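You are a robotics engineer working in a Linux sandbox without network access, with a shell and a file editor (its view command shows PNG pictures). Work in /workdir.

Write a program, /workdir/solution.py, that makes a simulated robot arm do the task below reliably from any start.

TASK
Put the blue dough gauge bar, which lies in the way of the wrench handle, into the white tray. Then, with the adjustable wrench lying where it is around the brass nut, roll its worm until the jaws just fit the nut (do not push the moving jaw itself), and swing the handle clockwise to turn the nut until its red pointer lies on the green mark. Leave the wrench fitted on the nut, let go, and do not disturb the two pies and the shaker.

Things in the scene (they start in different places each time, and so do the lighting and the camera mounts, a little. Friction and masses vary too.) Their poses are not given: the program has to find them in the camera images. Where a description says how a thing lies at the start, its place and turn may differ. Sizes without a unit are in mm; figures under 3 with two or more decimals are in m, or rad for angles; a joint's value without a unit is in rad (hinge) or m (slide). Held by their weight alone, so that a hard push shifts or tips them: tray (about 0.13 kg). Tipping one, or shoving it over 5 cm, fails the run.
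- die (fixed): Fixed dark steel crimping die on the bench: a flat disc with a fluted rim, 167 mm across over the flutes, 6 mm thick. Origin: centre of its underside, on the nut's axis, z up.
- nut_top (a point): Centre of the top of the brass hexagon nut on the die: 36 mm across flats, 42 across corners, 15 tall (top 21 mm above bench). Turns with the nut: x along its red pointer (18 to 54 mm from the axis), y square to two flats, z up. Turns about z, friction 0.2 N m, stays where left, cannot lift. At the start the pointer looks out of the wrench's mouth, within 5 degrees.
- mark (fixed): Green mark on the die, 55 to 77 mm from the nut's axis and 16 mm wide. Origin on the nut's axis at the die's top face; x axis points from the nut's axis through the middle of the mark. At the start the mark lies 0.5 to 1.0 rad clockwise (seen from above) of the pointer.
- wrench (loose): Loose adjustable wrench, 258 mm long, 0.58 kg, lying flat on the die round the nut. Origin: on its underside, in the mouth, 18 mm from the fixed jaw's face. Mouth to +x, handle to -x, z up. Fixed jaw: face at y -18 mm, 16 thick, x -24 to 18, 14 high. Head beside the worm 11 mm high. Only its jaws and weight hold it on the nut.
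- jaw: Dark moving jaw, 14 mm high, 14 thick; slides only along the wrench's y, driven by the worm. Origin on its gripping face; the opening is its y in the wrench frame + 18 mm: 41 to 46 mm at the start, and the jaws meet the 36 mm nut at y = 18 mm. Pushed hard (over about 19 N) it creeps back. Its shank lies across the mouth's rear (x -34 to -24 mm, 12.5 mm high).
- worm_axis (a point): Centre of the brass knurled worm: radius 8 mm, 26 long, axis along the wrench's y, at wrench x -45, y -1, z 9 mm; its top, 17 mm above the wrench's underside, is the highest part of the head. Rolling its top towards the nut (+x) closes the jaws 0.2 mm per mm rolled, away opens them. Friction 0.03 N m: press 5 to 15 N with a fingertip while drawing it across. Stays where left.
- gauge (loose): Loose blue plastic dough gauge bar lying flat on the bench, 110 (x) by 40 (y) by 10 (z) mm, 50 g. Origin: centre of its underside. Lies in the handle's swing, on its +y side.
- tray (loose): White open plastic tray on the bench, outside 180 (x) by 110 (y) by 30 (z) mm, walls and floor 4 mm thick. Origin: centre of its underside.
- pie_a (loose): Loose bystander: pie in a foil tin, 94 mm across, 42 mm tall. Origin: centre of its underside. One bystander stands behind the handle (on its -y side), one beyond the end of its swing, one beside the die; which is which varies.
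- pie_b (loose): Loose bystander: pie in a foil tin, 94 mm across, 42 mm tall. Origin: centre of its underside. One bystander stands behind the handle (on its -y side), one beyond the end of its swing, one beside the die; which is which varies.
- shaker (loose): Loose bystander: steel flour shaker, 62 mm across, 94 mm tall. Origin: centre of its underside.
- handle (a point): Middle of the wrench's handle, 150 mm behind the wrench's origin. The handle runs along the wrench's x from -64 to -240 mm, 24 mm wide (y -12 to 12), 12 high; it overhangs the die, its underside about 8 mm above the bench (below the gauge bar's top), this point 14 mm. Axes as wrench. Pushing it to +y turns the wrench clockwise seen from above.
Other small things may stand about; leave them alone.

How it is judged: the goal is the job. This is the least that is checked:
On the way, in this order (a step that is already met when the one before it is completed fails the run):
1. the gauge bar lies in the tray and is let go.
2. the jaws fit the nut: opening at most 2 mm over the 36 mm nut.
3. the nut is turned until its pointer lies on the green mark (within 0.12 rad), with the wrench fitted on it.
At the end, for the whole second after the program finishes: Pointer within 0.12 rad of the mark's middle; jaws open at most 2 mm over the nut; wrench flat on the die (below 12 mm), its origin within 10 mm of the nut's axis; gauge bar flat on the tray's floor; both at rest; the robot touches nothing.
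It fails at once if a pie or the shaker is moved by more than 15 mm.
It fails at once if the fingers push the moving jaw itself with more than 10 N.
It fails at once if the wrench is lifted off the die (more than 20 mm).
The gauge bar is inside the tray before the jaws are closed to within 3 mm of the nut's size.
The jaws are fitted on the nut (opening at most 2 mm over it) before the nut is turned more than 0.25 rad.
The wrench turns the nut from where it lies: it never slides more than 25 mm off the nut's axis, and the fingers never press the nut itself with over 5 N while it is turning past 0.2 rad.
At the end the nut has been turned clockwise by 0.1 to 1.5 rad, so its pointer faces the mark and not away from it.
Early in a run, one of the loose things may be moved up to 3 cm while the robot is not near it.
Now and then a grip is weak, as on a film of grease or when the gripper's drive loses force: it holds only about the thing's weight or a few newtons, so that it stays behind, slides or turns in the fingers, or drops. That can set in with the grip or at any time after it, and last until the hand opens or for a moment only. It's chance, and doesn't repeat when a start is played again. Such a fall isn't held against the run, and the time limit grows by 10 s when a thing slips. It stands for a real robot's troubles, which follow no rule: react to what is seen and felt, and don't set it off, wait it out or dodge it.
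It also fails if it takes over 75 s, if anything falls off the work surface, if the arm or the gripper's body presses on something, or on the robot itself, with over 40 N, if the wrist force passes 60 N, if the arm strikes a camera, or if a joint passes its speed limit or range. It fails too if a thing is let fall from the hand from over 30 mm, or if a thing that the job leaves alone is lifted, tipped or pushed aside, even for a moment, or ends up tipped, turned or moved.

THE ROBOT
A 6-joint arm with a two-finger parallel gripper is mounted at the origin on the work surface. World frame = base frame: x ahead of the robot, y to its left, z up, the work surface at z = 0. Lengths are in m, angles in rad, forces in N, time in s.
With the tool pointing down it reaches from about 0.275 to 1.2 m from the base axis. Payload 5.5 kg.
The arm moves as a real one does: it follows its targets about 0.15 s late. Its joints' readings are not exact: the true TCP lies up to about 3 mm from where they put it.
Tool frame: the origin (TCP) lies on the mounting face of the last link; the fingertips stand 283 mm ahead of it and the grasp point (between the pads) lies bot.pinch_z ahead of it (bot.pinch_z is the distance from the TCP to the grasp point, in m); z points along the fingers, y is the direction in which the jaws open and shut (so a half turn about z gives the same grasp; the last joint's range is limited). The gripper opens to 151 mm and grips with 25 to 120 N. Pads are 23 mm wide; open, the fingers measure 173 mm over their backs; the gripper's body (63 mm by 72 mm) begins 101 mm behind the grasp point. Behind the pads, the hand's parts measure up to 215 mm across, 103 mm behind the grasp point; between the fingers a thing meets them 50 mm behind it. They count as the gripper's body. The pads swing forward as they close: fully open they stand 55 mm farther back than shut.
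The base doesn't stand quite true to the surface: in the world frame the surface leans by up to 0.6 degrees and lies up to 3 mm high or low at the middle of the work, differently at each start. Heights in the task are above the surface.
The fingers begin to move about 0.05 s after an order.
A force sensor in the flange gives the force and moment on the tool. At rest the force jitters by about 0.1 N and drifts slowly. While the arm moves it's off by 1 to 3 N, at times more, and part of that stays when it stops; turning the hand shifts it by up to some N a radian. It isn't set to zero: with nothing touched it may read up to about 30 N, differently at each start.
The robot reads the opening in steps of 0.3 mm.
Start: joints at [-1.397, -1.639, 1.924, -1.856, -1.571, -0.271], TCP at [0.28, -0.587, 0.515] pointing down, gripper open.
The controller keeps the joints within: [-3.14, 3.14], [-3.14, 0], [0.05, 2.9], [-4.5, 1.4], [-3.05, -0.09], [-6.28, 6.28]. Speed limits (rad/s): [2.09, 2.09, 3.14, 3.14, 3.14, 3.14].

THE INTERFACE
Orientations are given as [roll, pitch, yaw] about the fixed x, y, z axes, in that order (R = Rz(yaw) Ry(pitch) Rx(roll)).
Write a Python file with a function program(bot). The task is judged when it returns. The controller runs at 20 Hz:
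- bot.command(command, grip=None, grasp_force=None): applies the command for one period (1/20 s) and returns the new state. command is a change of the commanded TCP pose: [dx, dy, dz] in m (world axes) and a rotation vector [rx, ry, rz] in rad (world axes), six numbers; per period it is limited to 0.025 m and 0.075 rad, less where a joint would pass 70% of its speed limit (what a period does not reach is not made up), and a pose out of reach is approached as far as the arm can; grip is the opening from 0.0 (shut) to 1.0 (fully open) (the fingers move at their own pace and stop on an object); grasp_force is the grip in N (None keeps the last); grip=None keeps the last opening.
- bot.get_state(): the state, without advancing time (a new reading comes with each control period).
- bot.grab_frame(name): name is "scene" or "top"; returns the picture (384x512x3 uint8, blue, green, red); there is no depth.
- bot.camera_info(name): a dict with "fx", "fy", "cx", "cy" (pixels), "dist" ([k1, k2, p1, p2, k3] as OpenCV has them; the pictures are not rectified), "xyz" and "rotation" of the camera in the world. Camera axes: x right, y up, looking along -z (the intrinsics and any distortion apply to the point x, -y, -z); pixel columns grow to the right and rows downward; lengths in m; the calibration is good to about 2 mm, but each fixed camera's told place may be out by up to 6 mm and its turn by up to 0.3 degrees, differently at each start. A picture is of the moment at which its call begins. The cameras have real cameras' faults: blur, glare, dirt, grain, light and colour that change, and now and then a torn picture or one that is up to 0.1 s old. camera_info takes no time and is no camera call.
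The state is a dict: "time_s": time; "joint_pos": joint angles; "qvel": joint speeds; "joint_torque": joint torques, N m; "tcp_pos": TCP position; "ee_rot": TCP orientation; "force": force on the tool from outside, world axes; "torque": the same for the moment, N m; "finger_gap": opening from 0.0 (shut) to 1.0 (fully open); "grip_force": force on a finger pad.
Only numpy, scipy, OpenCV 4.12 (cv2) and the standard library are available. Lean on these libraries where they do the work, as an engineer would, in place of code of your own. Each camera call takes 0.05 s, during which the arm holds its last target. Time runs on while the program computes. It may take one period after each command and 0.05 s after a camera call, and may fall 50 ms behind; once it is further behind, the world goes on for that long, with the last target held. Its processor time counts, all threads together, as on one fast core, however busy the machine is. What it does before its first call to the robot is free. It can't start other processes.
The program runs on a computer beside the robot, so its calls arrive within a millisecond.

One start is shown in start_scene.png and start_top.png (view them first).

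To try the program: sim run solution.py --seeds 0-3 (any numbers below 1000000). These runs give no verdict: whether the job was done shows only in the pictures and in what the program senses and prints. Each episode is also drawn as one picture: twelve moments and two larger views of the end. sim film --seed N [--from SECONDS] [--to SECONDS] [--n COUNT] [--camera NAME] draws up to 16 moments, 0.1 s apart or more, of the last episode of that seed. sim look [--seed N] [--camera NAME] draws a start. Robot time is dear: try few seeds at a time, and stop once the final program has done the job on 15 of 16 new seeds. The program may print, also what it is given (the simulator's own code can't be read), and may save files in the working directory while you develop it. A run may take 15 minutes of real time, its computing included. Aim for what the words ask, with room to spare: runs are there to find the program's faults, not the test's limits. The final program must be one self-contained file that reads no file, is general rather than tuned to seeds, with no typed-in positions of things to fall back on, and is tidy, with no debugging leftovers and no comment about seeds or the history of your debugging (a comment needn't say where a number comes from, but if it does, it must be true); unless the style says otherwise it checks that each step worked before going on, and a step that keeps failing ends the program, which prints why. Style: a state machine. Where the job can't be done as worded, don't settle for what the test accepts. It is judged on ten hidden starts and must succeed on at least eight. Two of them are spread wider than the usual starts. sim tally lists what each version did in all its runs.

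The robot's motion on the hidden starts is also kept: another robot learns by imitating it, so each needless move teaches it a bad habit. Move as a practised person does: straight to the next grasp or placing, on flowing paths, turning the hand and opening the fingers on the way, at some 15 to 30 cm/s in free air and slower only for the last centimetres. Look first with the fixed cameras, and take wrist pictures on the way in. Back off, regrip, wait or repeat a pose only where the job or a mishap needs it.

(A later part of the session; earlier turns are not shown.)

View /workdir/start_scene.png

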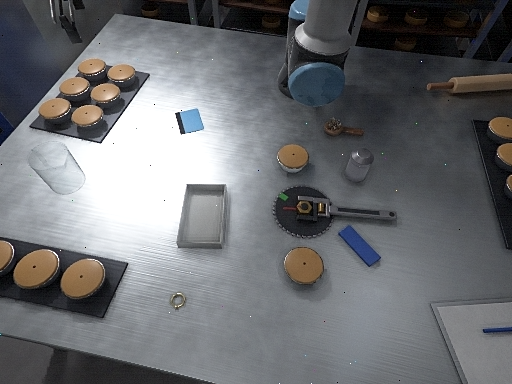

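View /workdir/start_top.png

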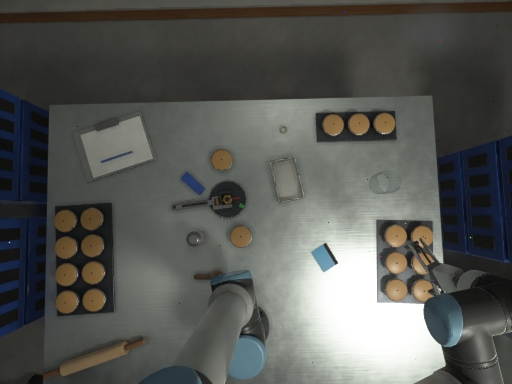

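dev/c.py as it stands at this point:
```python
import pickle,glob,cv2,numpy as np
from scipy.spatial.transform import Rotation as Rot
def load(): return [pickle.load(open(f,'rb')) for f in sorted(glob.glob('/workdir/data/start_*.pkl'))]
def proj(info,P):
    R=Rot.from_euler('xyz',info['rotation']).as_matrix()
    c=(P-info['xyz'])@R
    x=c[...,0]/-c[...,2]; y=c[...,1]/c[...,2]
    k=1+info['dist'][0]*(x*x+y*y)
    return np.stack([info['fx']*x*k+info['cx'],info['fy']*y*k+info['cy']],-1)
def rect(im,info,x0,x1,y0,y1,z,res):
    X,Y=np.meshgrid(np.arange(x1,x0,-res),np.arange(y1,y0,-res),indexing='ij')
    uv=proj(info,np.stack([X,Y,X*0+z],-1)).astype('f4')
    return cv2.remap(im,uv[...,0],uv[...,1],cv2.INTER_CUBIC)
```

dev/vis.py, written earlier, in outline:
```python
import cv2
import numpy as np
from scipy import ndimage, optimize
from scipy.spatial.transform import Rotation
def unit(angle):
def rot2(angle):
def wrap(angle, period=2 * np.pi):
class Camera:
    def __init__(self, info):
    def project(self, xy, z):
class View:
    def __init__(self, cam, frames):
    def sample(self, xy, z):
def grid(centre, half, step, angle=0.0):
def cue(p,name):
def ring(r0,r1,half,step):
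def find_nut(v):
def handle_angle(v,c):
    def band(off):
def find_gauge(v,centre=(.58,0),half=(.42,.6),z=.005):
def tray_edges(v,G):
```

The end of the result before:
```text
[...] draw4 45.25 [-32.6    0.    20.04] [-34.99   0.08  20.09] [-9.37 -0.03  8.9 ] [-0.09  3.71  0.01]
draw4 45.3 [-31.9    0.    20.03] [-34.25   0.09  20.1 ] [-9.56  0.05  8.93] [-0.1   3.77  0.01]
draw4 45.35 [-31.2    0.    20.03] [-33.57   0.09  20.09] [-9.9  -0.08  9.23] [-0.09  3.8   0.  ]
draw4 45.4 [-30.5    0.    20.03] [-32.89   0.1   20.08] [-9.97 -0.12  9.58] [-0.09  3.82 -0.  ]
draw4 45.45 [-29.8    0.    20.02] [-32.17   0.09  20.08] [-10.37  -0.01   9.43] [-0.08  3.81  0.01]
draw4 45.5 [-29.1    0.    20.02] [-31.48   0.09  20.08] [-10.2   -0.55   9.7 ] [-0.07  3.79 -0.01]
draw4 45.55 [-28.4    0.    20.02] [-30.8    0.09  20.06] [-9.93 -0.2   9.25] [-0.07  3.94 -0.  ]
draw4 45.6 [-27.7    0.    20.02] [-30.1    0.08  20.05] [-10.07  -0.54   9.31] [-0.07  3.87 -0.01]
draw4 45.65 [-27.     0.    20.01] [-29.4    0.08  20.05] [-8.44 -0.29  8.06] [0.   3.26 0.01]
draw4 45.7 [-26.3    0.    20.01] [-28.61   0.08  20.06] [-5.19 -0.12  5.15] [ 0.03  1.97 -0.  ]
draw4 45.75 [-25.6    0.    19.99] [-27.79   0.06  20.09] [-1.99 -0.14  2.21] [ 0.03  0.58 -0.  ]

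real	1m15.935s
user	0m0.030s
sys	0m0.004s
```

```bash
cd /workdir; cat > dev/v6.py <<'E'
from c import *
from vis import *
K=pickle.load(open('data/exp1.pkl','rb'));F=K['frames']
a=np.hstack([cv2.resize(F[k][0][20:260,130:330],None,fx=2,fy=2,interpolation=cv2.INTER_CUBIC) for k in('touch0','touch0.45','s0','end')])
v=View(Camera(K['info'][0]),[F['end'][0]]);c,_=find_nut(v)
b=v.sample(grid(c+unit(K['a'])*-.08,(.2,.06),.00025,K['a']),.020)[:,:1600]*170
cv2.imwrite('pics/z.png',np.clip(np.vstack([a,b]),0,255).astype('u1'))
E
python3 dev/v6.py
```

View /workdir/pics/z.png

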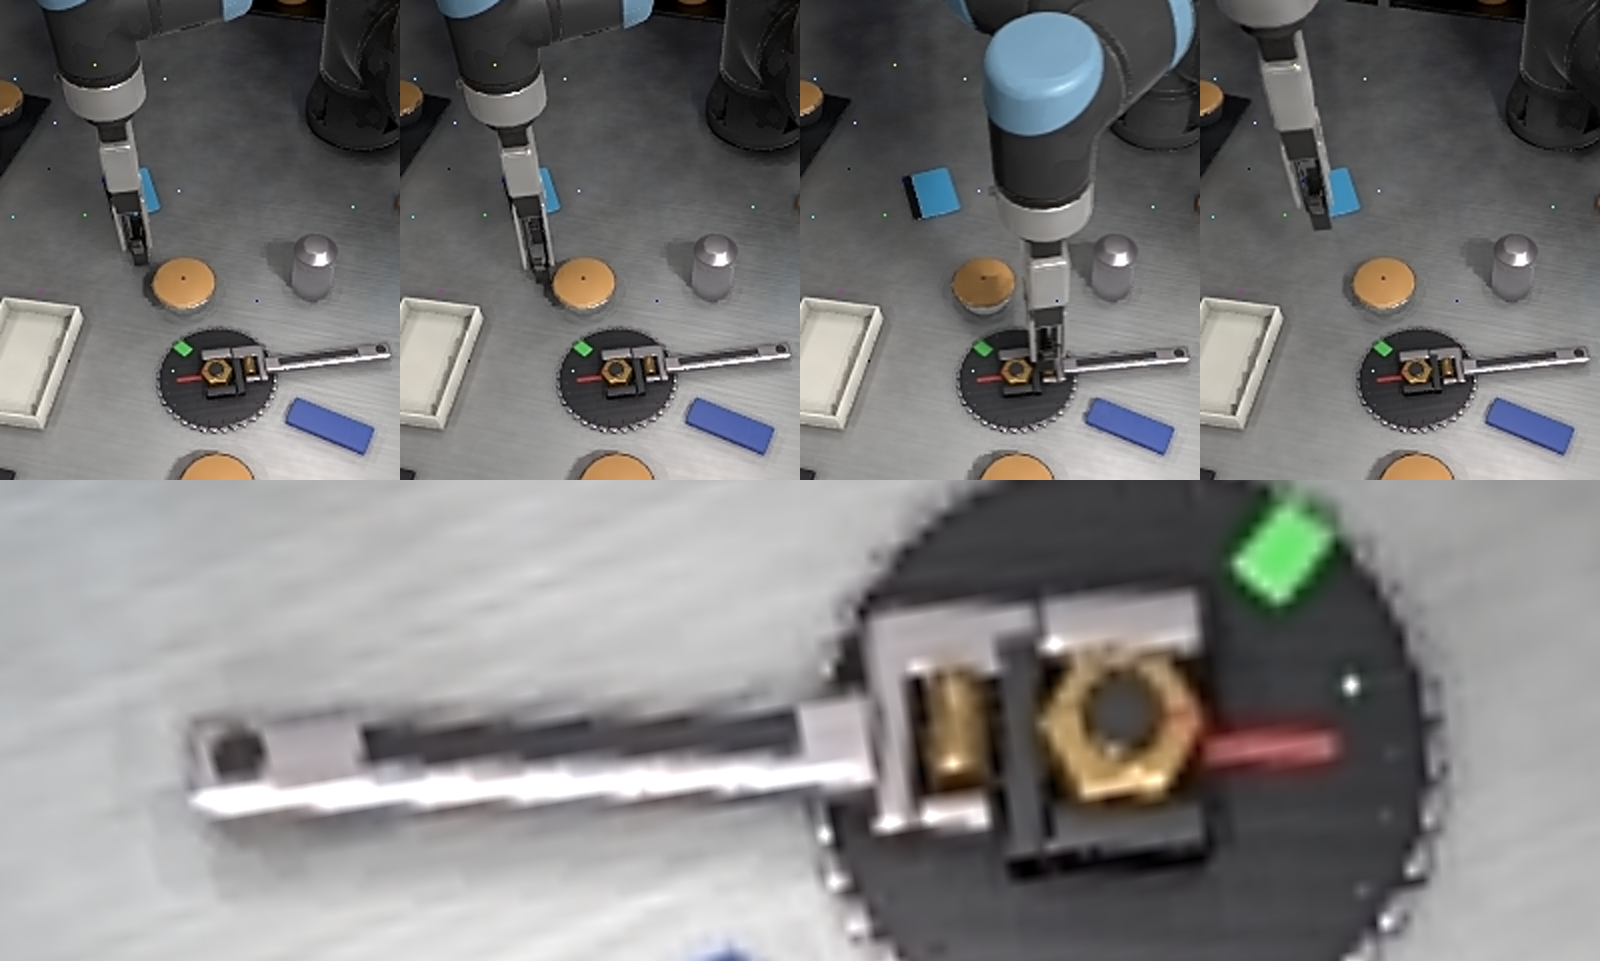

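```bash
cd /workdir; cat > dev/l2.py <<'E'
import pickle,numpy as np,sys
K=pickle.load(open('data/exp1.pkl','rb'));L=K['log']
f0=L[0][3]['force']
np.set_printoptions(suppress=True,precision=3,linewidth=200)
for i,(t,p,y,s) in enumerate(L):
    T=s['time_s']
    if (T<5 and i%3==0) or 9.2<T<10.2 or (16.5<T<21.3 and i%3==0): print(t,round(T,2),p,s['tcp_pos'],(s['force']-f0).round(1),round(s['finger_gap'],3),s['joint_pos'][[0,5]],round(s['ee_rot'][2],3))
E
python3 dev/l2.py
```

```text
go 0.15 [ 0.28  -0.586  0.515] [ 0.28  -0.587  0.515] [0. 0. 0.] 0.999 [-1.397 -0.271] -1.126
go 0.3 [ 0.282 -0.581  0.514] [ 0.28  -0.585  0.515] [-0.5 -0.2 -0.2] 0.891 [-1.396 -0.269] -1.126
go 0.45 [ 0.287 -0.57   0.511] [ 0.283 -0.579  0.514] [-0.8 -0.9 -0.2] 0.727 [-1.39  -0.262] -1.128
go 0.6 [ 0.294 -0.553  0.508] [ 0.288 -0.568  0.511] [-0.7 -0.2 -0. ] 0.533 [-1.379 -0.249] -1.13
go 0.75 [ 0.302 -0.533  0.503] [ 0.294 -0.552  0.507] [-0.4 -0.5  0. ] 0.374 [-1.362 -0.229] -1.134
go 0.9 [ 0.312 -0.51   0.498] [ 0.303 -0.532  0.503] [-0.1  0.3 -0.6] 0.215 [-1.341 -0.203] -1.138
go 1.05 [ 0.323 -0.484  0.492] [ 0.313 -0.508  0.497] [-0.4  0.1 -1.1] 0.055 [-1.315 -0.172] -1.143
go 1.2 [ 0.334 -0.457  0.486] [ 0.324 -0.483  0.492] [-0.3 -0.7 -0.4] 0.0 [-1.284 -0.136] -1.149
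go 1.35 [ 0.346 -0.43   0.479] [ 0.335 -0.456  0.486] [-0.6 -0.8  0.9] -0.0 [-1.25  -0.095] -1.154
go 1.5 [ 0.357 -0.403  0.473] [ 0.346 -0.429  0.479] [-0.9 -0.6 -0.9] -0.0 [-1.212 -0.052] -1.16
go 1.65 [ 0.368 -0.377  0.468] [ 0.358 -0.402  0.473] [-0.9 -0.3  0.4] -0.0 [-1.173 -0.007] -1.166
go 1.8 [ 0.377 -0.354  0.462] [ 0.368 -0.376  0.467] [-0.  -0.5 -0.3] -0.0 [-1.133  0.038] -1.172
go 1.95 [ 0.386 -0.333  0.458] [ 0.378 -0.353  0.462] [ 0.4 -1.5  0.1] 0.0 [-1.095  0.082] -1.177
go 2.1 [ 0.393 -0.317  0.454] [ 0.386 -0.333  0.458] [-1.1 -0.4  0. ] -0.0 [-1.06  0.12] -1.181
go 2.25 [ 0.398 -0.306  0.451] [ 0.393 -0.318  0.454] [ 0.1  0.2 -0.1] -0.0 [-1.032  0.153] -1.184
go 2.4 [ 0.4  -0.3   0.45] [ 0.397 -0.307  0.452] [-0.2 -0.2  0.8] 0.0 [-1.012  0.175] -1.187
go 2.55 [ 0.4   -0.3    0.447] [ 0.399 -0.301  0.45 ] [-0.3 -0.3  0.5] -0.0 [-1.002  0.186] -1.188
go 2.7 [ 0.401 -0.298  0.432] [ 0.4   -0.3    0.445] [-0.2  0.   0.1] -0.0 [-0.998  0.19 ] -1.188
go 2.85 [ 0.403 -0.295  0.409] [ 0.401 -0.298  0.429] [ 0.6 -0.3  1.1] 0.0 [-0.994  0.194] -1.188
go 3.0 [ 0.404 -0.291  0.38 ] [ 0.403 -0.295  0.406] [-0.7 -0.3  0.3] 0.0 [-0.988  0.201] -1.188
go 3.15 [ 0.406 -0.288  0.35 ] [ 0.405 -0.291  0.378] [-0.5  0.3  0.2] -0.0 [-0.98   0.208] -1.188
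go 3.3 [ 0.408 -0.284  0.323] [ 0.407 -0.288  0.349] [ 0.4 -0.4 -0.2] 0.0 [-0.973  0.215] -1.188
go 3.45 [ 0.409 -0.281  0.302] [ 0.408 -0.284  0.323] [-0.7  0.1 -0.3] -0.0 [-0.966  0.222] -1.188
go 3.6 [ 0.41  -0.28   0.291] [ 0.409 -0.282  0.303] [-0.6  0.1 -0.5] 0.0 [-0.961  0.227] -1.188
go 3.75 [ 0.41 -0.28  0.29] [ 0.41  -0.28   0.293] [-0.2  0.7 -0.3] 0.0 [-0.958  0.23 ] -1.188
go 3.9 [ 0.41 -0.28  0.29] [ 0.41 -0.28  0.29] [-0.1  0.1  0.4] -0.0 [-0.957  0.231] -1.188
go 4.05 [ 0.41 -0.28  0.29] [ 0.41 -0.28  0.29] [-0.4  0.1  0.4] 0.0 [-0.957  0.231] -1.188
go 4.2 [ 0.41 -0.28  0.29] [ 0.41 -0.28  0.29] [ 0.1 -0.1  0.4] 0.0 [-0.957  0.231] -1.188
touch0 4.35 [ 0.41 -0.28  0.29] [ 0.41 -0.28  0.29] [-0.5  0.2  0.1] 0.0 [-0.957  0.231] -1.188
touch0 4.5 [ 0.41 -0.28  0.29] [ 0.41 -0.28  0.29] [-0.3  0.1  0.2] -0.0 [-0.957  0.231] -1.188
touch0 4.65 [ 0.41 -0.28  0.29] [ 0.41 -0.28  0.29] [-0.2  0.1  0.4] -0.0 [-0.957  0.231] -1.188
touch0 4.8 [ 0.41 -0.28  0.29] [ 0.41 -0.28  0.29] [-0.3 -0.   0.1] 0.0 [-0.957  0.231] -1.188
touch0 4.95 [ 0.41  -0.28   0.289] [ 0.41 -0.28  0.29] [-0.7  0.2  0.5] -0.0 [-0.957  0.231] -1.188
up 9.3 [ 0.41  -0.28   0.278] [ 0.41  -0.28   0.278] [-2.6  4.4  9.6] 0.0 [-0.957  0.231] -1.188
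up 9.35 [ 0.41  -0.28   0.278] [ 0.41  -0.28   0.278] [-2.4  3.6  7.7] -0.0 [-0.957  0.231] -1.188
up 9.4 [ 0.41  -0.28   0.279] [ 0.41  -0.28   0.278] [-1.5  2.   4.6] -0.0 [-0.957  0.231] -1.188
up 9.45 [ 0.41  -0.28   0.279] [ 0.41  -0.28   0.278] [-0.4 -0.2  0.7] -0.0 [-0.957  0.231] -1.188
up 9.5 [ 0.41  -0.28   0.279] [ 0.41  -0.28   0.279] [-0.  -0.2  0.2] -0.0 [-0.957  0.231] -1.188
up 9.55 [ 0.41  -0.28   0.279] [ 0.41  -0.28   0.279] [-0.3  0.   0.2] -0.0 [-0.957  0.231] -1.188
up 9.6 [ 0.41  -0.28   0.279] [ 0.41  -0.28   0.279] [-0.4 -0.1  0.2] -0.0 [-0.957  0.231] -1.188
up 9.65 [ 0.41  -0.28   0.279] [ 0.41  -0.28   0.279] [-0.  -0.2 -0.3] 0.042 [-0.957  0.231] -1.188
up 9.7 [ 0.41  -0.28   0.279] [ 0.41  -0.28   0.279] [-0.6 -0.   0. ] 0.095 [-0.957  0.231] -1.188
up 9.75 [ 0.41  -0.28   0.279] [ 0.41  -0.28   0.279] [0.2 0.  0.3] 0.148 [-0.957  0.231] -1.188
up 9.8 [ 0.41  -0.28   0.279] [ 0.41  -0.28   0.279] [-0.  -0.1  0.1] 0.201 [-0.957  0.231] -1.188
up 9.85 [ 0.41  -0.28   0.279] [ 0.41  -0.28   0.279] [0.  0.3 0.2] 0.252 [-0.957  0.231] -1.188
up 9.9 [ 0.41  -0.28   0.279] [ 0.41  -0.28   0.279] [-0.1  0.1  0.2] 0.261 [-0.957  0.231] -1.188
up 9.95 [ 0.41  -0.28   0.279] [ 0.41  -0.28   0.279] [-0.1 -0.1  0.1] 0.261 [-0.957  0.231] -1.188
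up 10.0 [ 0.41  -0.28   0.279] [ 0.41  -0.28   0.279] [-0.2 -0.1 -0.2] 0.261 [-0.957  0.231] -1.188
up 10.05 [ 0.41  -0.28   0.279] [ 0.41  -0.28   0.279] [-0.2 -0.  -0.1] 0.261 [-0.957  0.231] -1.188
up 10.1 [ 0.41  -0.28   0.279] [ 0.41  -0.28   0.279] [ 0.4  0.1 -0. ] 0.261 [-0.957  0.231] -1.188
up 10.15 [ 0.41  -0.28   0.279] [ 0.41  -0.28   0.279] [ 0.1 -0.  -0.2] 0.261 [-0.957  0.231] -1.188
up 16.65 [ 0.41  -0.28   0.273] [ 0.41  -0.28   0.271] [-0.  -0.   0.1] 0.45 [-0.957  0.231] -1.188
up 16.8 [ 0.41  -0.28   0.285] [ 0.41  -0.28   0.275] [-0.3 -0.2 -2.3] 0.302 [-0.957  0.231] -1.188
up 16.95 [ 0.41  -0.28   0.307] [ 0.41  -0.28   0.287] [-0.4  0.7 -1.1] 0.143 [-0.957  0.231] -1.188
up 17.1 [ 0.41  -0.28   0.336] [ 0.41 -0.28  0.31] [ 0.2  0.6 -0.9] 0.002 [-0.957  0.231] -1.188
up 17.25 [ 0.41  -0.28   0.366] [ 0.41  -0.28   0.337] [ 0.1 -0.8 -1.8] 0.0 [-0.957  0.231] -1.188
up 17.4 [ 0.41  -0.28   0.393] [ 0.41  -0.28   0.367] [-0.1 -0.4 -1.5] -0.0 [-0.957  0.231] -1.188
up 17.55 [ 0.41  -0.28   0.412] [ 0.41  -0.28   0.393] [-0.5 -0.3 -0. ] -0.0 [-0.957  0.231] -1.188
up 17.7 [ 0.41 -0.28  0.42] [ 0.41  -0.28   0.411] [1.  0.5 0.7] -0.0 [-0.957  0.231] -1.188
up 17.85 [ 0.413 -0.277  0.42 ] [ 0.411 -0.28   0.418] [-0.5  0.3  0.1] 0.0 [-0.956  0.232] -1.188
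up 18.0 [ 0.42  -0.267  0.42 ] [ 0.414 -0.275  0.42 ] [-0.2 -0.8 -0.1] 0.0 [-0.944  0.244] -1.188
up 18.15 [ 0.432 -0.252  0.42 ] [ 0.422 -0.265  0.42 ] [-0.1 -1.8  0.1] 0.0 [-0.918  0.27 ] -1.188
up 18.3 [ 0.447 -0.233  0.42 ] [ 0.433 -0.251  0.42 ] [ 0.   0.5 -0.1] -0.0 [-0.879  0.309] -1.188
up 18.45 [ 0.464 -0.212  0.42 ] [ 0.448 -0.232  0.42 ] [-0.5  0.2 -0.1] -0.0 [-0.83   0.358] -1.188
up 18.6 [ 0.482 -0.189  0.42 ] [ 0.465 -0.211  0.42 ] [ 0.1  0.3 -0.3] 0.0 [-0.773  0.415] -1.188
up 18.75 [ 0.501 -0.165  0.42 ] [ 0.483 -0.188  0.42 ] [-0.7 -0.2 -1. ] 0.0 [-0.713  0.475] -1.188
up 18.9 [ 0.519 -0.142  0.42 ] [ 0.502 -0.164  0.42 ] [ 0.4 -0.3 -0.1] -0.0 [-0.652  0.536] -1.188
up 19.05 [ 0.536 -0.12   0.42 ] [ 0.52  -0.142  0.42 ] [-0.3  0.2 -0.2] -0.0 [-0.594  0.594] -1.188
up 19.2 [ 0.551 -0.102  0.42 ] [ 0.537 -0.12   0.42 ] [ 0.5 -0.4 -0.7] 0.0 [-0.542  0.646] -1.188
up 19.35 [ 0.563 -0.087  0.42 ] [ 0.551 -0.102  0.42 ] [-0.6 -0.7 -0.1] -0.0 [-0.498  0.69 ] -1.188
up 19.5 [ 0.571 -0.077  0.42 ] [ 0.563 -0.088  0.42 ] [ 0.3 -0.7 -0.7] -0.0 [-0.465  0.723] -1.188
up 19.65 [ 0.573 -0.074  0.42 ] [ 0.57  -0.078  0.42 ] [0.7 0.3 0.4] -0.0 [-0.444  0.744] -1.188
up 19.8 [ 0.573 -0.074  0.41 ] [ 0.573 -0.075  0.419] [ 0.3 -0.4  1. ] 0.0 [-0.436  0.752] -1.188
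up 19.95 [ 0.573 -0.074  0.386] [ 0.573 -0.074  0.407] [-1.  -0.   1.1] 0.0 [-0.434  0.754] -1.188
up 20.1 [ 0.573 -0.074  0.356] [ 0.574 -0.074  0.383] [ 0.2 -0.8 -0.3] -0.0 [-0.434  0.754] -1.188
up 20.25 [ 0.573 -0.074  0.329] [ 0.574 -0.074  0.355] [ 0.3 -0.6 -0.3] 0.0 [-0.434  0.754] -1.188
up 20.4 [ 0.573 -0.074  0.313] [ 0.573 -0.074  0.33 ] [-0.5 -0.1 -1.3] 0.0 [-0.434  0.754] -1.188
down0 20.55 [ 0.573 -0.074  0.312] [ 0.573 -0.074  0.316] [ 0.2 -0.3 -0.3] 0.0 [-0.434  0.754] -1.188
down0 20.7 [ 0.573 -0.074  0.312] [ 0.573 -0.074  0.313] [-0.3 -0.2  0.4] -0.0 [-0.434  0.754] -1.188
down0 20.85 [ 0.573 -0.074  0.312] [ 0.573 -0.074  0.312] [-0.1 -0.1  0.3] 0.0 [-0.434  0.754] -1.188
down0 21.0 [ 0.573 -0.074  0.312] [ 0.573 -0.074  0.312] [0.  0.2 0.5] -0.0 [-0.434  0.754] -1.188
down0 21.15 [ 0.573 -0.074  0.311] [ 0.573 -0.074  0.312] [-0.  -0.1  0.3] 0.0 [-0.434  0.754] -1.188
```

```bash
cd /workdir; cat > dev/part_vision.py <<'E'
"""Clear the gauge bar into the tray, fit the wrench on the nut with its worm, turn the nut.

The two fixed cameras place things to within a few millimetres. Whatever needs more is
felt with the wrist sensor: the bench, the tray's floor, the worm, and the jaws meeting
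the nut. `Job` is the state machine. Lengths are in m, angles in rad, forces in N.
"""
from collections import deque, namedtuple

import cv2
import numpy as np
from scipy import ndimage
from scipy.spatial.transform import Rotation

cv2.setNumThreads(1)

# The part of the bench that is searched: its centre and half size.
SEARCH_CENTRE, SEARCH_HALF = np.array([0.58, 0.0]), (0.40, 0.60)

# The things. Heights are above the bench, x is along the wrench from the nut's axis.
BAR_LENGTH, BAR_WIDTH, BAR_HEIGHT = 0.110, 0.040, 0.010
TRAY_HALF, TRAY_HEIGHT, TRAY_WALL = np.array([0.090, 0.055]), 0.030, 0.004
DIE_RADIUS, DIE_TOP = 0.0835, 0.006
NUT_TOP, POINTER_Z, HANDLE_TOP = 0.021, 0.008, 0.020
WORM_X, WORM_TOP = -0.045, 0.023
HANDLE_WIDTH = 0.024

# The hand.
TIP_REACH = 0.283       # TCP to the shut fingertips
MAX_GAP = 0.151
PAD_WIDTH, FINGER_THICKNESS = 0.023, 0.011
FINGER_LINK = 0.080     # radius of the arc on which the pads swing

# Motion.
PERIOD = 0.05
ARM_LAG = 0.15
FAST, BRISK, SLOW, CREEP = 0.28, 0.18, 0.06, 0.007
TURN_RATE = 1.1
CRUISE_Z = 0.125        # fingertips and a held bar pass over the shaker

Pose = namedtuple("Pose", "xy angle")
Bar = namedtuple("Bar", "xy angle z slope")     # z of its middle, slope along its length


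class Failure(Exception):
    """A step cannot be done; the message says why."""


# ---------------------------------------------------------------------------- geometry

def unit(angle):
    return np.stack([np.cos(angle), np.sin(angle)], axis=-1)


def rot2(angle):
    c, s = np.cos(angle), np.sin(angle)
    return np.array([[c, -s], [s, c]])


def wrap(angle, period=2 * np.pi):
    return (angle + period / 2) % period - period / 2


def to_local(pose, xy):
    return (xy - pose.xy) @ rot2(pose.angle)


def grid(centre, half, step, angle=0.0):
    """Points of a rectangular grid; columns run along `angle`."""
    nx, ny = (round(h / step) for h in half)
    x, y = np.meshgrid(np.arange(-nx, nx + 1) * step, np.arange(-ny, ny + 1) * step)
    return np.dstack([x, y]) @ rot2(angle).T + centre


def mean_pose(poses):
    """Average of poses of a thing that looks the same after a half turn."""
    first = poses[0].angle
    turn = np.mean([wrap(p.angle - first, np.pi) for p in poses])
    return Pose(np.mean([p.xy for p in poses], axis=0), first + turn)


def pad_retreat(gap):
    """How far the fingertips stand behind their shut position at this opening."""
    return FINGER_LINK - np.sqrt(FINGER_LINK ** 2 - (gap / 2) ** 2)


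# ------------------------------------------------------------------------------ vision

class Camera:
    def __init__(self, info):
        self.place = np.array(info["xyz"], float)
        self.axes = Rotation.from_euler("xyz", info["rotation"]).as_matrix() * [1, -1, -1]
        self.focal, self.centre = (info["fx"], info["fy"]), (info["cx"], info["cy"])
        self.dist = info["dist"]

    def project(self, xy, z):
        """Pixel column and row maps (cv2.projectPoints is too slow for whole grids)."""
        rays = (xy - self.place[:2]) @ self.axes[:2] + (z - self.place[2]) * self.axes[2]
        rays = rays.astype(np.float32)
        x, y = rays[..., 0] / rays[..., 2], rays[..., 1] / rays[..., 2]
        k1, k2, p1, p2, k3 = map(float, self.dist)
        r2 = x * x + y * y
        radial = 1 + r2 * (k1 + r2 * (k2 + r2 * k3))
        u = x * radial + 2 * p1 * x * y + p2 * (r2 + 2 * x * x)
        v = y * radial + 2 * p2 * x * y + p1 * (r2 + 2 * y * y)
        return (np.float32(u * self.focal[0] + self.centre[0]),
                np.float32(v * self.focal[1] + self.centre[1]))


class View:
    """A picture, balanced so that the bench is grey 1, read on level planes of the world."""

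    def __init__(self, camera, picture):
        self.camera = camera
        self.picture = picture.astype(np.float32)
        bench = self.sample(grid(SEARCH_CENTRE, (0.25, 0.40), 0.02), 0.0).reshape(-1, 3)
        bench = bench[bench.max(axis=1) <= max(245, np.percentile(bench.max(axis=1), 10))] + 1
        tint = np.median(bench / bench.mean(axis=1, keepdims=True), axis=0)
        self.picture /= tint * np.median(bench)

    def sample(self, xy, z):
        return cv2.remap(self.picture, *self.camera.project(xy, z), cv2.INTER_LINEAR,
                         borderMode=cv2.BORDER_REPLICATE)

    def cue(self, name, xy, z):
        """How light, blue, green, red or brassy the points look."""
        b, g, r = cv2.split(self.sample(xy, z))
        light = (b + g + r) / 3 + 0.2
        if name == "light":
            return np.log(light)
        if name == "blue":
            return (b - np.maximum(g, r)) / light
        if name == "green":
            return (g - np.maximum(b, r)) / light
        if name == "red":
            return (r - g - np.maximum(g - b, 0)) / light
        return (np.minimum(r, 1.25 * g) - b) / light


def ring(inner, outer, half, step):
    """Kernel that averages over a ring, or over a disc if `inner` is negative."""
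    r = np.linalg.norm(grid((0, 0), (half, half), step), axis=2)
    kernel = np.clip((r - inner) / step + 0.5, 0, 1) * np.clip((outer - r) / step + 0.5, 0, 1)
    return np.float32(kernel / kernel.sum())


def best_cell(score):
    return np.unravel_index(score.argmax(), score.shape)


def peak(places, profile):
    """Centre of a profile's highest peak, and its height above the profile's median."""
    profile = profile - np.median(profile)
    height = profile.max()
    if height <= 0:
        return places[0], 0.0
    runs, _ = ndimage.label(profile > height / 2)
    run = runs == runs[profile.argmax()]
    return np.average(places[run], weights=profile[run] - height / 2), height


def find_nut(views):
    """The brass ring that has a green mark beside it, as placed by each view; or None."""
    step = 0.004
    points = grid(SEARCH_CENTRE, SEARCH_HALF, step)
    nut_kernel = ring(0.010, 0.019, 0.036, step) - ring(0.025, 0.034, 0.036, step)
    mark_kernel = ring(-1, 0.008, 0.024, step) - ring(0.016, 0.023, 0.024, step)
    mark_circle = np.uint8(ring(0.058, 0.074, 0.076, step) > 0)
    scores = []
    for view in views:
        nut = cv2.filter2D(view.cue("brass", points, 0.015), -1, nut_kernel)
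        mark = cv2.filter2D(view.cue("green", points, DIE_TOP), -1, mark_kernel)
        scores.append(np.sqrt(nut.clip(0) * cv2.dilate(mark, mark_circle).clip(0)))
    agreed = np.prod([cv2.dilate(s, np.ones((7, 7))) for s in scores], axis=0)
    if agreed.max() < 0.004:
        return None
    near = np.linalg.norm(points - points[best_cell(agreed)], axis=2) < 0.035
    return [centre_nut(view, points[best_cell(score * near)])
            for view, score in zip(views, scores)]


def centre_nut(view, rough):
    step, half = 0.0008, 0.026
    points = grid(rough, (0.036, 0.036), step)
    b, g, r = cv2.split(view.sample(points, NUT_TOP))
    kernel = (2 * ring(0.012, 0.019, half, step)
              - ring(-1, 0.009, half, step) - ring(0.021, half, half, step))
    score = cv2.filter2D(np.minimum(r, 1.25 * g) - b, -1, kernel)
    score[np.linalg.norm(points - rough, axis=2) > 0.010] = -np.inf
    return points[best_cell(score)]


def spokes(nut, angles, start, end, side=0.0):
    """A row of points per angle, running out from the nut, `side` to the left of the ray."""
    reach = np.linspace(start, end, 16)[None, :, None]
    return nut + reach * unit(angles)[:, None] + side * unit(angles + np.pi / 2)[:, None]


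def agreed_peak(places, profiles, least):
    """Peak of the summed profiles of the views that show a clear one; None if none does."""
    clear = [p for p in profiles if peak(places, p)[1] > least]
    return peak(places, sum(clear))[0] if clear else None


def find_mark(views, nut):
    points = grid(nut, (0.08, 0.08), 0.004).reshape(-1, 1, 2)
    green = sum(cv2.blur(v.cue("green", grid(nut, (0.08, 0.08), 0.004), DIE_TOP), (3, 3))
                for v in views)
    x, y = points[green.argmax(), 0] - nut
    angles = np.arctan2(y, x) + np.arange(-0.8, 0.8, 0.01)
    rays = spokes(nut, angles, 0.058, 0.074)
    return agreed_peak(angles, [v.cue("green", rays, DIE_TOP).mean(axis=1) for v in views], 0.06)


def find_pointer(views, nut, around, spread):
    angles = around + np.arange(-spread, spread, 0.01)
    rays = spokes(nut, angles, 0.030, 0.051)
    return agreed_peak(angles, [np.median(v.cue("red", rays, POINTER_Z), axis=1)
                                for v in views], 0.06)


def find_wrench(views, nut, around, spread=0.3):
    """Direction of the wrench's x axis, from the dark groove and hole in its handle."""
    angles = around + np.arange(-spread, spread, 0.004)
    profiles = []
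    for view in views:
        def light(start, end, side=0.0):
            rays = spokes(nut, angles, start, end, side)
            return view.cue("light", rays, HANDLE_TOP).mean(axis=1)
        groove = light(-0.185, -0.100)
        shoulders = np.minimum(light(-0.185, -0.100, 0.009), light(-0.185, -0.100, -0.009))
        hole = light(-0.212, -0.202) - light(-0.229, -0.222)
        profiles.append((shoulders - groove).clip(0) + 0.5 * hole.clip(0))
    return agreed_peak(angles, profiles, 0.2)


def find_worm(views, wrench):
    """The worm's x along the wrench."""
    points = grid(wrench.xy + WORM_X * unit(wrench.angle), (0.020, 0.008), 0.0005, wrench.angle)
    places = to_local(wrench, points[0])[:, 0]
    return agreed_peak(places, [v.cue("brass", points, WORM_TOP - 0.004).mean(axis=0)
                                for v in views], 0.1)


def find_bar_ends(view, centre, half, z):
    """Ends of the blue, bar-sized patch on the plane at height z; None if there is none."""
    step, window = 0.003, 28
    points = grid(centre, np.add(half, window * step), step)
    blue = cv2.GaussianBlur(view.cue("blue", points, z), (0, 0), 0.7)
    core = cv2.blur(blue, (9, 9))
    contrast = (core - cv2.blur(blue, (51, 51)))[window:-window, window:-window]
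    found = []
    for _ in range(6):
        row, col = best_cell(contrast)
        if contrast[row, col] < 0.04:
            break
        contrast[max(row - 14, 0):row + 15, max(col - 14, 0):col + 15] = 0
        row, col = row + window, col + window
        box = np.s_[max(row - 42, 0):row + 43, max(col - 42, 0):col + 43]
        ground = np.median(blue[box])
        patches, _ = ndimage.label(blue[box] > ground + 0.45 * (core[row, col] - ground))
        label = patches[row - box[0].start, col - box[1].start]
        patch = points[box][patches == label]
        if label == 0 or len(patch) < 50:
            continue
        spread, axes = np.linalg.eigh(np.cov(patch.T))
        width, length = np.sqrt(12 * spread)
        misfit = np.hypot((length - BAR_LENGTH) / 0.020, (width - BAR_WIDTH) / 0.014)
        if misfit < 1:
            found.append((misfit, patch.mean(axis=0) + np.outer([-1, 1], axes[:, 1] * length / 2)))
    return min(found, key=lambda f: f[0])[1] if found else None


def ends_to_pose(ends):
    x, y = ends[1] - ends[0]
    return Pose(ends.mean(axis=0), np.arctan2(y, x))


def find_flat_bar(views, centre, half, floor=0.0):
    """The bar, taken to lie flat at the height `floor`; or None."""
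    z = floor + BAR_HEIGHT / 2
    seen = [find_bar_ends(view, centre, half, z) for view in views]
    poses = [ends_to_pose(ends) for ends in seen if ends is not None]
    return Bar(*mean_pose(poses), z, 0.0) if poses else None


def triangulate_bar(views):
    """The bar wherever it has come to rest, if both views show it; or None."""
    z = BAR_HEIGHT / 2
    seen = [find_bar_ends(view, SEARCH_CENTRE, SEARCH_HALF, z) for view in views]
    if any(ends is None for ends in seen):
        return None
    if np.dot(seen[0][1] - seen[0][0], seen[1][1] - seen[1][0]) < 0:
        seen[1] = seen[1][::-1]
    drift = [(view.camera.place[:2] - ends) / (view.camera.place[2] - z)
             for view, ends in zip(views, seen)]
    parallax = drift[0] - drift[1]
    rise = np.sum((seen[1] - seen[0]) * parallax, axis=1) / np.sum(parallax ** 2, axis=1)
    ends = np.mean([e + d * rise[:, None] for e, d in zip(seen, drift)], axis=0)
    return Bar(*ends_to_pose(ends), z + max(rise.mean(), 0), (rise[1] - rise[0]) / BAR_LENGTH)


def turned(image, angle, size):
    """The middle `size` of a grid image, resampled with its columns along `angle`."""
    turn = rot2(angle)
    shift = (np.array(image.shape[1::-1]) - 1) / 2 - turn @ (np.array(size) - 1) / 2
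    return cv2.warpAffine(image, np.column_stack([turn, shift]), size,
                          flags=cv2.INTER_LINEAR | cv2.WARP_INVERSE_MAP)


def search_tray(views):
    """Rough pose of the tray-sized rectangle with edges on all four sides and none inside."""
    fine, step = 0.004, 0.008
    points = grid(SEARCH_CENTRE, SEARCH_HALF, fine)
    edges = 0
    for view in views:
        light = view.cue("light", points, TRAY_HEIGHT - 0.002)
        size, heading = cv2.cartToPolar(cv2.Scharr(light, -1, 1, 0), cv2.Scharr(light, -1, 0, 1))
        edges = edges + np.minimum(size / 32, 0.06)[..., None] * unit(2 * heading)
    edges = cv2.pyrDown(edges)
    side = int(np.hypot(*edges.shape[:2])) | 1
    dx, dy = np.round((TRAY_HALF - TRAY_WALL / 2) / step).astype(int)
    found = []
    for angle in np.arange(0, np.pi, 0.1):
        across = turned(edges @ np.float32(unit(2 * angle)), angle, (side, side))
        ends = np.sqrt(cv2.blur(across, (1, 2 * dy - 3)).clip(0))
        flanks = np.sqrt(cv2.blur(-across, (2 * dx - 3, 1)).clip(0))
        walls = np.array([np.roll(ends, dx, 1), np.roll(ends, -dx, 1),
                          np.roll(flanks, dy, 0), np.roll(flanks, -dy, 0)])
        clutter = np.sqrt(cv2.blur(np.abs(across), (dx, 3)).clip(0))
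        score = walls.min(axis=0) + walls.mean(axis=0) - clutter
        offset = (np.array(best_cell(score)[::-1]) - side // 2) * step
        found.append((score.max(), Pose(SEARCH_CENTRE + rot2(angle) @ offset, angle)))
    return max(found, key=lambda f: f[0])[1]


def fit_rim(view, rough):
    """Pose near `rough` at which the tray's rim shows as four bright lines, and their contrast."""
    step, play = 0.002, 22
    light = view.cue("light", grid(rough.xy, (0.17, 0.17), step), TRAY_HEIGHT)
    half = np.round((TRAY_HALF - TRAY_WALL / 2) / step).astype(int)
    dx, dy = half
    width, height = 2 * (half + play + 4) + 1
    x0, y0, span = 4, 4, 2 * play + 1
    found = []
    for angle in rough.angle + np.arange(-0.3, 0.31, 0.025):
        patch = turned(light, angle, (int(width), int(height)))
        ridge = np.float32([[-0.25, -0.25, 0, 1, 0, -0.25, -0.25]])
        ends = cv2.blur(cv2.filter2D(patch, -1, ridge).clip(-0.15, 0.15), (1, 2 * dy - 7))
        flanks = cv2.blur(cv2.filter2D(patch, -1, ridge.T).clip(-0.15, 0.15), (2 * dx - 7, 1))
        walls = np.array([lines[y0 + y:y0 + y + span, x0 + x:x0 + x + span] for lines, x, y in (
            (ends, 0, dy), (ends, 2 * dx, dy), (flanks, dx, 0), (flanks, dx, 2 * dy))])
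        score = (walls.min(axis=0) + walls.mean(axis=0)) / 2
        offset = (np.array(best_cell(score)[::-1]) - play) * step
        found.append((score.max(), Pose(rough.xy + rot2(angle) @ offset, angle)))
    return max(found, key=lambda f: f[0])


def find_tray(views, rough):
    fits = sorted((fit_rim(view, rough) for view in views), key=lambda f: -f[0])
    poses = [pose for contrast, pose in fits
             if contrast > 0.025 and np.linalg.norm(pose.xy - fits[0][1].xy) < 0.012]
    return mean_pose(poses) if poses else None
E
cat > dev/t1.py <<'E'
import sys,time
from c import load
exec(open(sys.argv[1] if len(sys.argv)>1 else 'dev/part_vision.py').read())
np.set_printoptions(suppress=True,precision=3,linewidth=220)
D=load();ims=[]
for k,d in enumerate(D):
    T=[time.process_time()]
    V=[View(Camera(d[n+'_info']),d[n][0]) for n in('scene','top')]
    N=find_nut(V);T.append(time.process_time())
    nut=np.mean(N,0)
    for v,n in zip(V,N): v.camera.place[:2]+=nut-n
    m=find_mark(V,nut);p=find_pointer(V,nut,m+.75,.9);w=find_wrench(V,nut,p);wx=find_worm(V,Pose(nut,w));T.append(time.process_time())
    b=find_flat_bar(V,nut,(.3,.3));T.append(time.process_time())
    r=search_tray(V);T.append(time.process_time());tr=find_tray(V,r);T.append(time.process_time())
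    f=lambda x:np.array([np.nan if y is None else y for y in x])
    print(k,nut,'mark',f([find_mark([v],nut) for v in V]),'ptr',f([find_pointer([v],nut,m+.75,.9) for v in V]),'wr',f([find_wrench([v],nut,p) for v in V]),'worm',f([find_worm([v],Pose(nut,w)) for v in V]),np.diff(T))
    B=triangulate_bar(V);fr=[fit_rim(v,r) for v in V]
    print('    bar',b.xy,round(b.angle,2),None if B is None else np.array([B.z,B.slope]),'tray',tr and tr.xy,tr and tr.xy-r.xy,f([x[0] for x in fr]),fr[0][1].xy-fr[1][1].xy,round(fr[0][1].angle-fr[1][1].angle,2))
    tr=tr or r
    for v in V:
        im=v.sample(grid(tr.xy,(.11,.07),.001,tr.angle),.03);im=im/im.mean()*128
        for x in(20,200):
          for y in(15,125): cv2.circle(im,(x,y),2,(0,255,0),-1)
        ims.append(im)
while len(ims)%8: ims.append(ims[0]*0)
cv2.imwrite('pics/z.png',np.clip(np.vstack([np.hstack(ims[k:k+8]) for k in range(0,len(ims),8)]),0,255).astype('u1'))
E
python3 dev/t1.py
```

View /workdir/pics/z.png

```text
0 [ 0.549 -0.021] mark [-1.8   -1.803] ptr [-0.99  -1.027] wr [-0.999 -1.014] worm [-0.046 -0.045] [0.067 0.007 0.015 0.032 0.015]
    bar [0.543 0.154] 1.38 [ 0.005 -0.035] tray [ 0.619 -0.23 ] [-0.009  0.002] [0.127 0.08 ] [0.002 0.002] 0.03
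1 [ 0.523 -0.018] mark [-2.199 -2.205] ptr [-1.51  -1.508] wr [-1.463 -1.478] worm [-0.041 -0.044] [0.058 0.008 0.018 0.043 0.023]
    bar [0.6   0.124] 0.98 None tray [ 0.564 -0.238] [-0.008  0.002] [0.138 0.072] [ 0.004 -0.   ] 0.03
2 [ 0.59  -0.116] mark [-2.099 -2.088] ptr [-1.22  -1.234] wr [-1.191 -1.191] worm [-0.044 -0.045] [0.056 0.009 0.019 0.044 0.023]
    bar [0.63  0.043] 1.36 [ 0.005 -0.023] tray [ 0.607 -0.368] [0.003 0.   ] [0.138 0.126] [0.002 0.004] 0.03
3 [0.493 0.101] mark [-2.291 -2.302] ptr [-1.296 -1.344] wr [-1.345 -1.369] worm [-0.044 -0.044] [0.052 0.009 0.02  0.044 0.024]
    bar [0.558 0.246] 1.1 [ 0.005 -0.016] tray [ 0.641 -0.308] [-0.008  0.001] [0.149 0.136] [ 0.008 -0.001] 0.0
4 [ 0.575 -0.065] mark [-2.364 -2.374] ptr [-1.478 -1.519] wr [-1.464 -1.48 ] worm [-0.044 -0.043] [0.051 0.008 0.017 0.046 0.024]
    bar [0.651 0.069] 1.27 [ 0.005 -0.009] tray [ 0.587 -0.384] [-0.004 -0.011] [0.105 0.079] [ 0.001 -0.004] 0.03
5 [0.533 0.06 ] mark [-2.409 -2.414] ptr [-1.45  -1.466] wr [-1.451 -1.464] worm [-0.044 -0.044] [0.05  0.009 0.02  0.045 0.025]
    bar [0.608 0.217] 1.11 [0.008 0.028] tray [ 0.575 -0.277] [-0.001  0.003] [0.135 0.113] [0.002 0.006] 0.03
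6 [0.575 0.075] mark [-2.048 -2.055] ptr [-1.415 -1.424] wr [-1.399 -1.398] worm [-0.044 -0.044] [0.062 0.009 0.02  0.045 0.028]
    bar [0.638 0.234] 1.26 [0.005 0.001] tray [ 0.55  -0.314] [ 0.003 -0.005] [0.129 0.11 ] [ 0.002 -0.002] 0.0
7 [ 0.658 -0.061] mark [-2.139 -2.136] ptr [-1.321 -1.334] wr [-1.333 -1.346] worm [-0.042 -0.042] [0.056 0.007 0.02  0.042 0.022]
    bar [0.714 0.091] 0.96 [ 0.005 -0.02 ] tray [ 0.526 -0.25 ] [-0.006 -0.01 ] [0.133 0.073] [0. 0.] 0.0
8 [ 0.64  -0.024] mark [-1.916 -1.905] ptr [-1.055 -1.074] wr [-1.109 -1.11 ] worm [-0.044 -0.044] [0.037 0.005 0.013 0.028 0.016]
    bar [0.658 0.135] 1.43 [0.005 0.01 ] tray [ 0.554 -0.336] [-0.004 -0.007] [0.113 0.103] [-0.  0.] -0.02
9 [ 0.496 -0.101] mark [-1.716 -1.729] ptr [-1.025 -1.06 ] wr [-1.126 -1.13 ] worm [-0.042 -0.045] [0.037 0.006 0.015 0.03  0.014]
    bar [0.522 0.053] 1.49 [0.006 0.012] tray [ 0.535 -0.283] [-0.005  0.002] [0.149 0.103] [0.002 0.002] 0.03
10 [ 0.56  -0.012] mark [-2.078 -2.079] ptr [-1.429 -1.438] wr [-1.411 -1.432] worm [-0.05  -0.043] [0.039 0.006 0.013 0.026 0.014]
    bar [0.638 0.13 ] 1.19 [ 0.006 -0.019] tray [ 0.574 -0.298] [-0.01  -0.009] [0.115 0.033] [ 0.006 -0.   ] -0.05
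11 [ 0.462 -0.039] mark [-2.407 -2.411] ptr [-1.512 -1.546] wr [-1.481 -1.479] worm [-0.047 -0.045] [0.043 0.007 0.016 0.031 0.014]
    bar [0.544 0.126] 0.97 [ 0.005 -0.004] tray [ 0.467 -0.418] [-0.001 -0.002] [0.132 0.069] [-0.002  0.   ] 0.0
```

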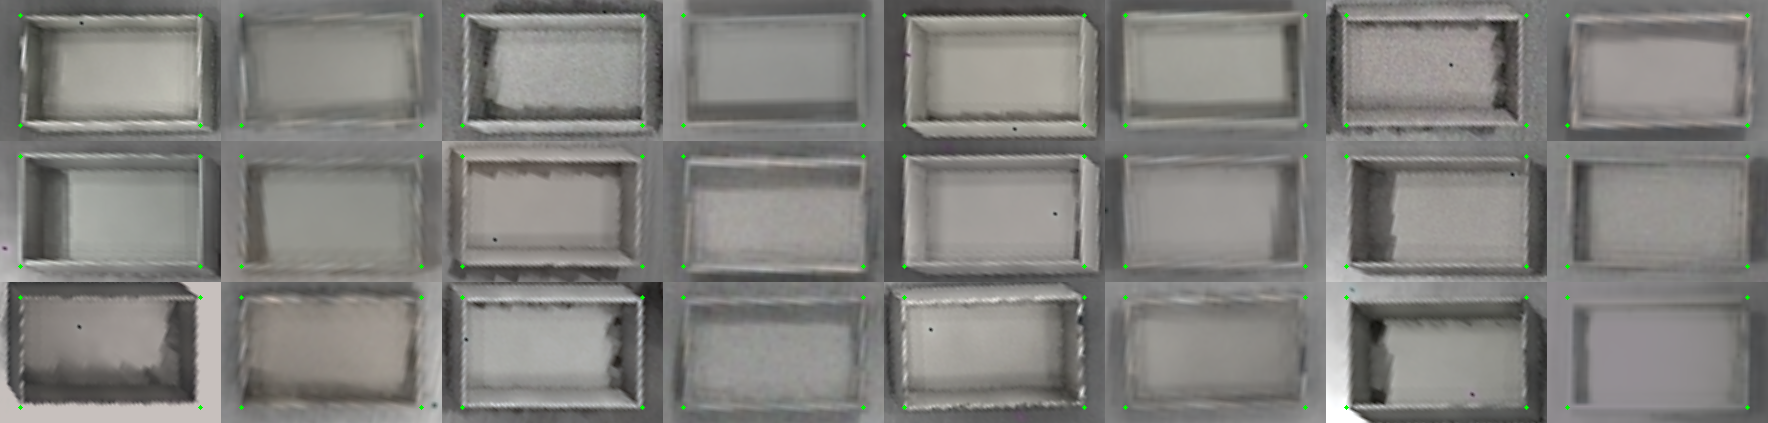

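```bash
cd /workdir; cat > dev/v7.py <<'E'
from c import *
D=load();R=[]
for k,d in enumerate(D):
  for n in('scene','top'):
    F=np.array(d[n],'f4');m=np.median(F,0)
    for i,f in enumerate(F):
        e=np.abs(cv2.blur(f,(3,3))*m.mean()/f.mean()-cv2.blur(m,(3,3))).mean((1,2))
        R.append((e.max()/np.median(e),e.max(),k,n,i,e.argmax()))
R.sort(reverse=True);print(np.array(R[:6],object))
cv2.imwrite('pics/z.png',np.hstack([D[r[2]][r[3]][r[4]] for r in R[:3]]))
exec(open('dev/part_vision.py').read())
d=D[1];v=View(Camera(d['top_info']),d['top'][0]);b=v.cue('blue',grid((.6,.124),(.1,.1),.003),.005);print(np.round(b[::4,::4],2))
E
python3 dev/v7.py
```

View /workdir/pics/z.png

```text
[[np.float32(8.176821) np.float32(10.716498) 6 'top' 4 np.int64(101)]
 [np.float32(7.5687513) np.float32(8.03445) 6 'top' 5 np.int64(101)]
 [np.float32(7.0493517) np.float32(7.757717) 2 'top' 4 np.int64(101)]
 [np.float32(5.9923477) np.float32(3.5654528) 6 'top' 0 np.int64(101)]
 [np.float32(5.6826344) np.float32(2.9836063) 0 'top' 0 np.int64(312)]
 [np.float32(5.4843364) np.float32(23.663733) 2 'top' 1 np.int64(106)]]
[[ 0.02 -0.12 -0.24 -0.12  0.02  0.03  0.04  0.03  0.03  0.02  0.02  0.02
   0.02  0.02  0.02  0.02  0.01]
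 [ 0.01 -0.04 -0.13 -0.06  0.02  0.03  0.04  0.03  0.03  0.02  0.02  0.02
   0.03  0.02  0.02  0.02  0.02]
 [ 0.03  0.01  0.02  0.02  0.03  0.04  0.03  0.03  0.03  0.02  0.02  0.02
   0.03  0.02  0.02  0.02  0.01]
 [ 0.01  0.02  0.02  0.04  0.02  0.02  0.02  0.03  0.03  0.03  0.02  0.03
   0.03  0.03  0.02  0.02  0.02]
 [ 0.01  0.02  0.03  0.02  0.02  0.02  0.04  0.08  0.08  0.04  0.03  0.03
   0.02  0.03  0.02  0.02  0.02]
 [-0.    0.03  0.03  0.02  0.02  0.05  0.12  0.14  0.12  0.06  0.03  0.03
   0.03  0.02  0.03  0.02  0.02]
 [-0.01  0.03  0.01  0.01  0.02  0.05  0.15  0.14  0.13  0.1   0.04  0.03
   0.03  0.03  0.03  0.02  0.02]
 [-0.    0.01  0.01  0.01  0.01  0.02  0.08  0.14  0.14  0.13  0.07  0.03
   0.03  0.03  0.02  0.02  0.02]
 [-0.01 -0.01  0.01  0.    0.01  0.02  0.03  0.12  0.14  0.14  0.12  0.05
   0.03  0.03  0.02  0.02  0.02]
 [-0.01 -0.01  0.01  0.    0.01  0.01  0.02  0.05  0.14  0.15  0.14  0.11
   0.04  0.02  0.02  0.02  0.01]
 [-0.    0.    0.02  0.    0.    0.01  0.01  0.02  0.08  0.17  0.16  0.16
   0.09  0.03  0.02  0.01  0.01]
 [ 0.    0.02  0.02 -0.    0.    0.01  0.01  0.01  0.03  0.14  0.19  0.19
   0.17  0.04  0.02  0.01  0.01]
 [ 0.01  0.03  0.01 -0.    0.    0.    0.01  0.    0.01  0.05  0.2   0.18
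   0.07  0.02  0.01  0.01  0.01]
 [ 0.03  0.02 -0.01 -0.   -0.    0.    0.    0.    0.01  0.01  0.07  0.03
   0.01  0.    0.01  0.    0.01]
 [ 0.01  0.01 -0.02 -0.01 -0.01 -0.    0.   -0.   -0.    0.    0.    0.
   0.    0.    0.    0.   -0.  ]
 [-0.01 -0.   -0.01 -0.   -0.01 -0.   -0.   -0.   -0.   -0.   -0.   -0.
  -0.    0.    0.    0.    0.  ]
 [-0.    0.    0.   -0.   -0.01 -0.   -0.   -0.   -0.01 -0.   -0.   -0.01
  -0.   -0.   -0.01 -0.   -0.  ]]
```

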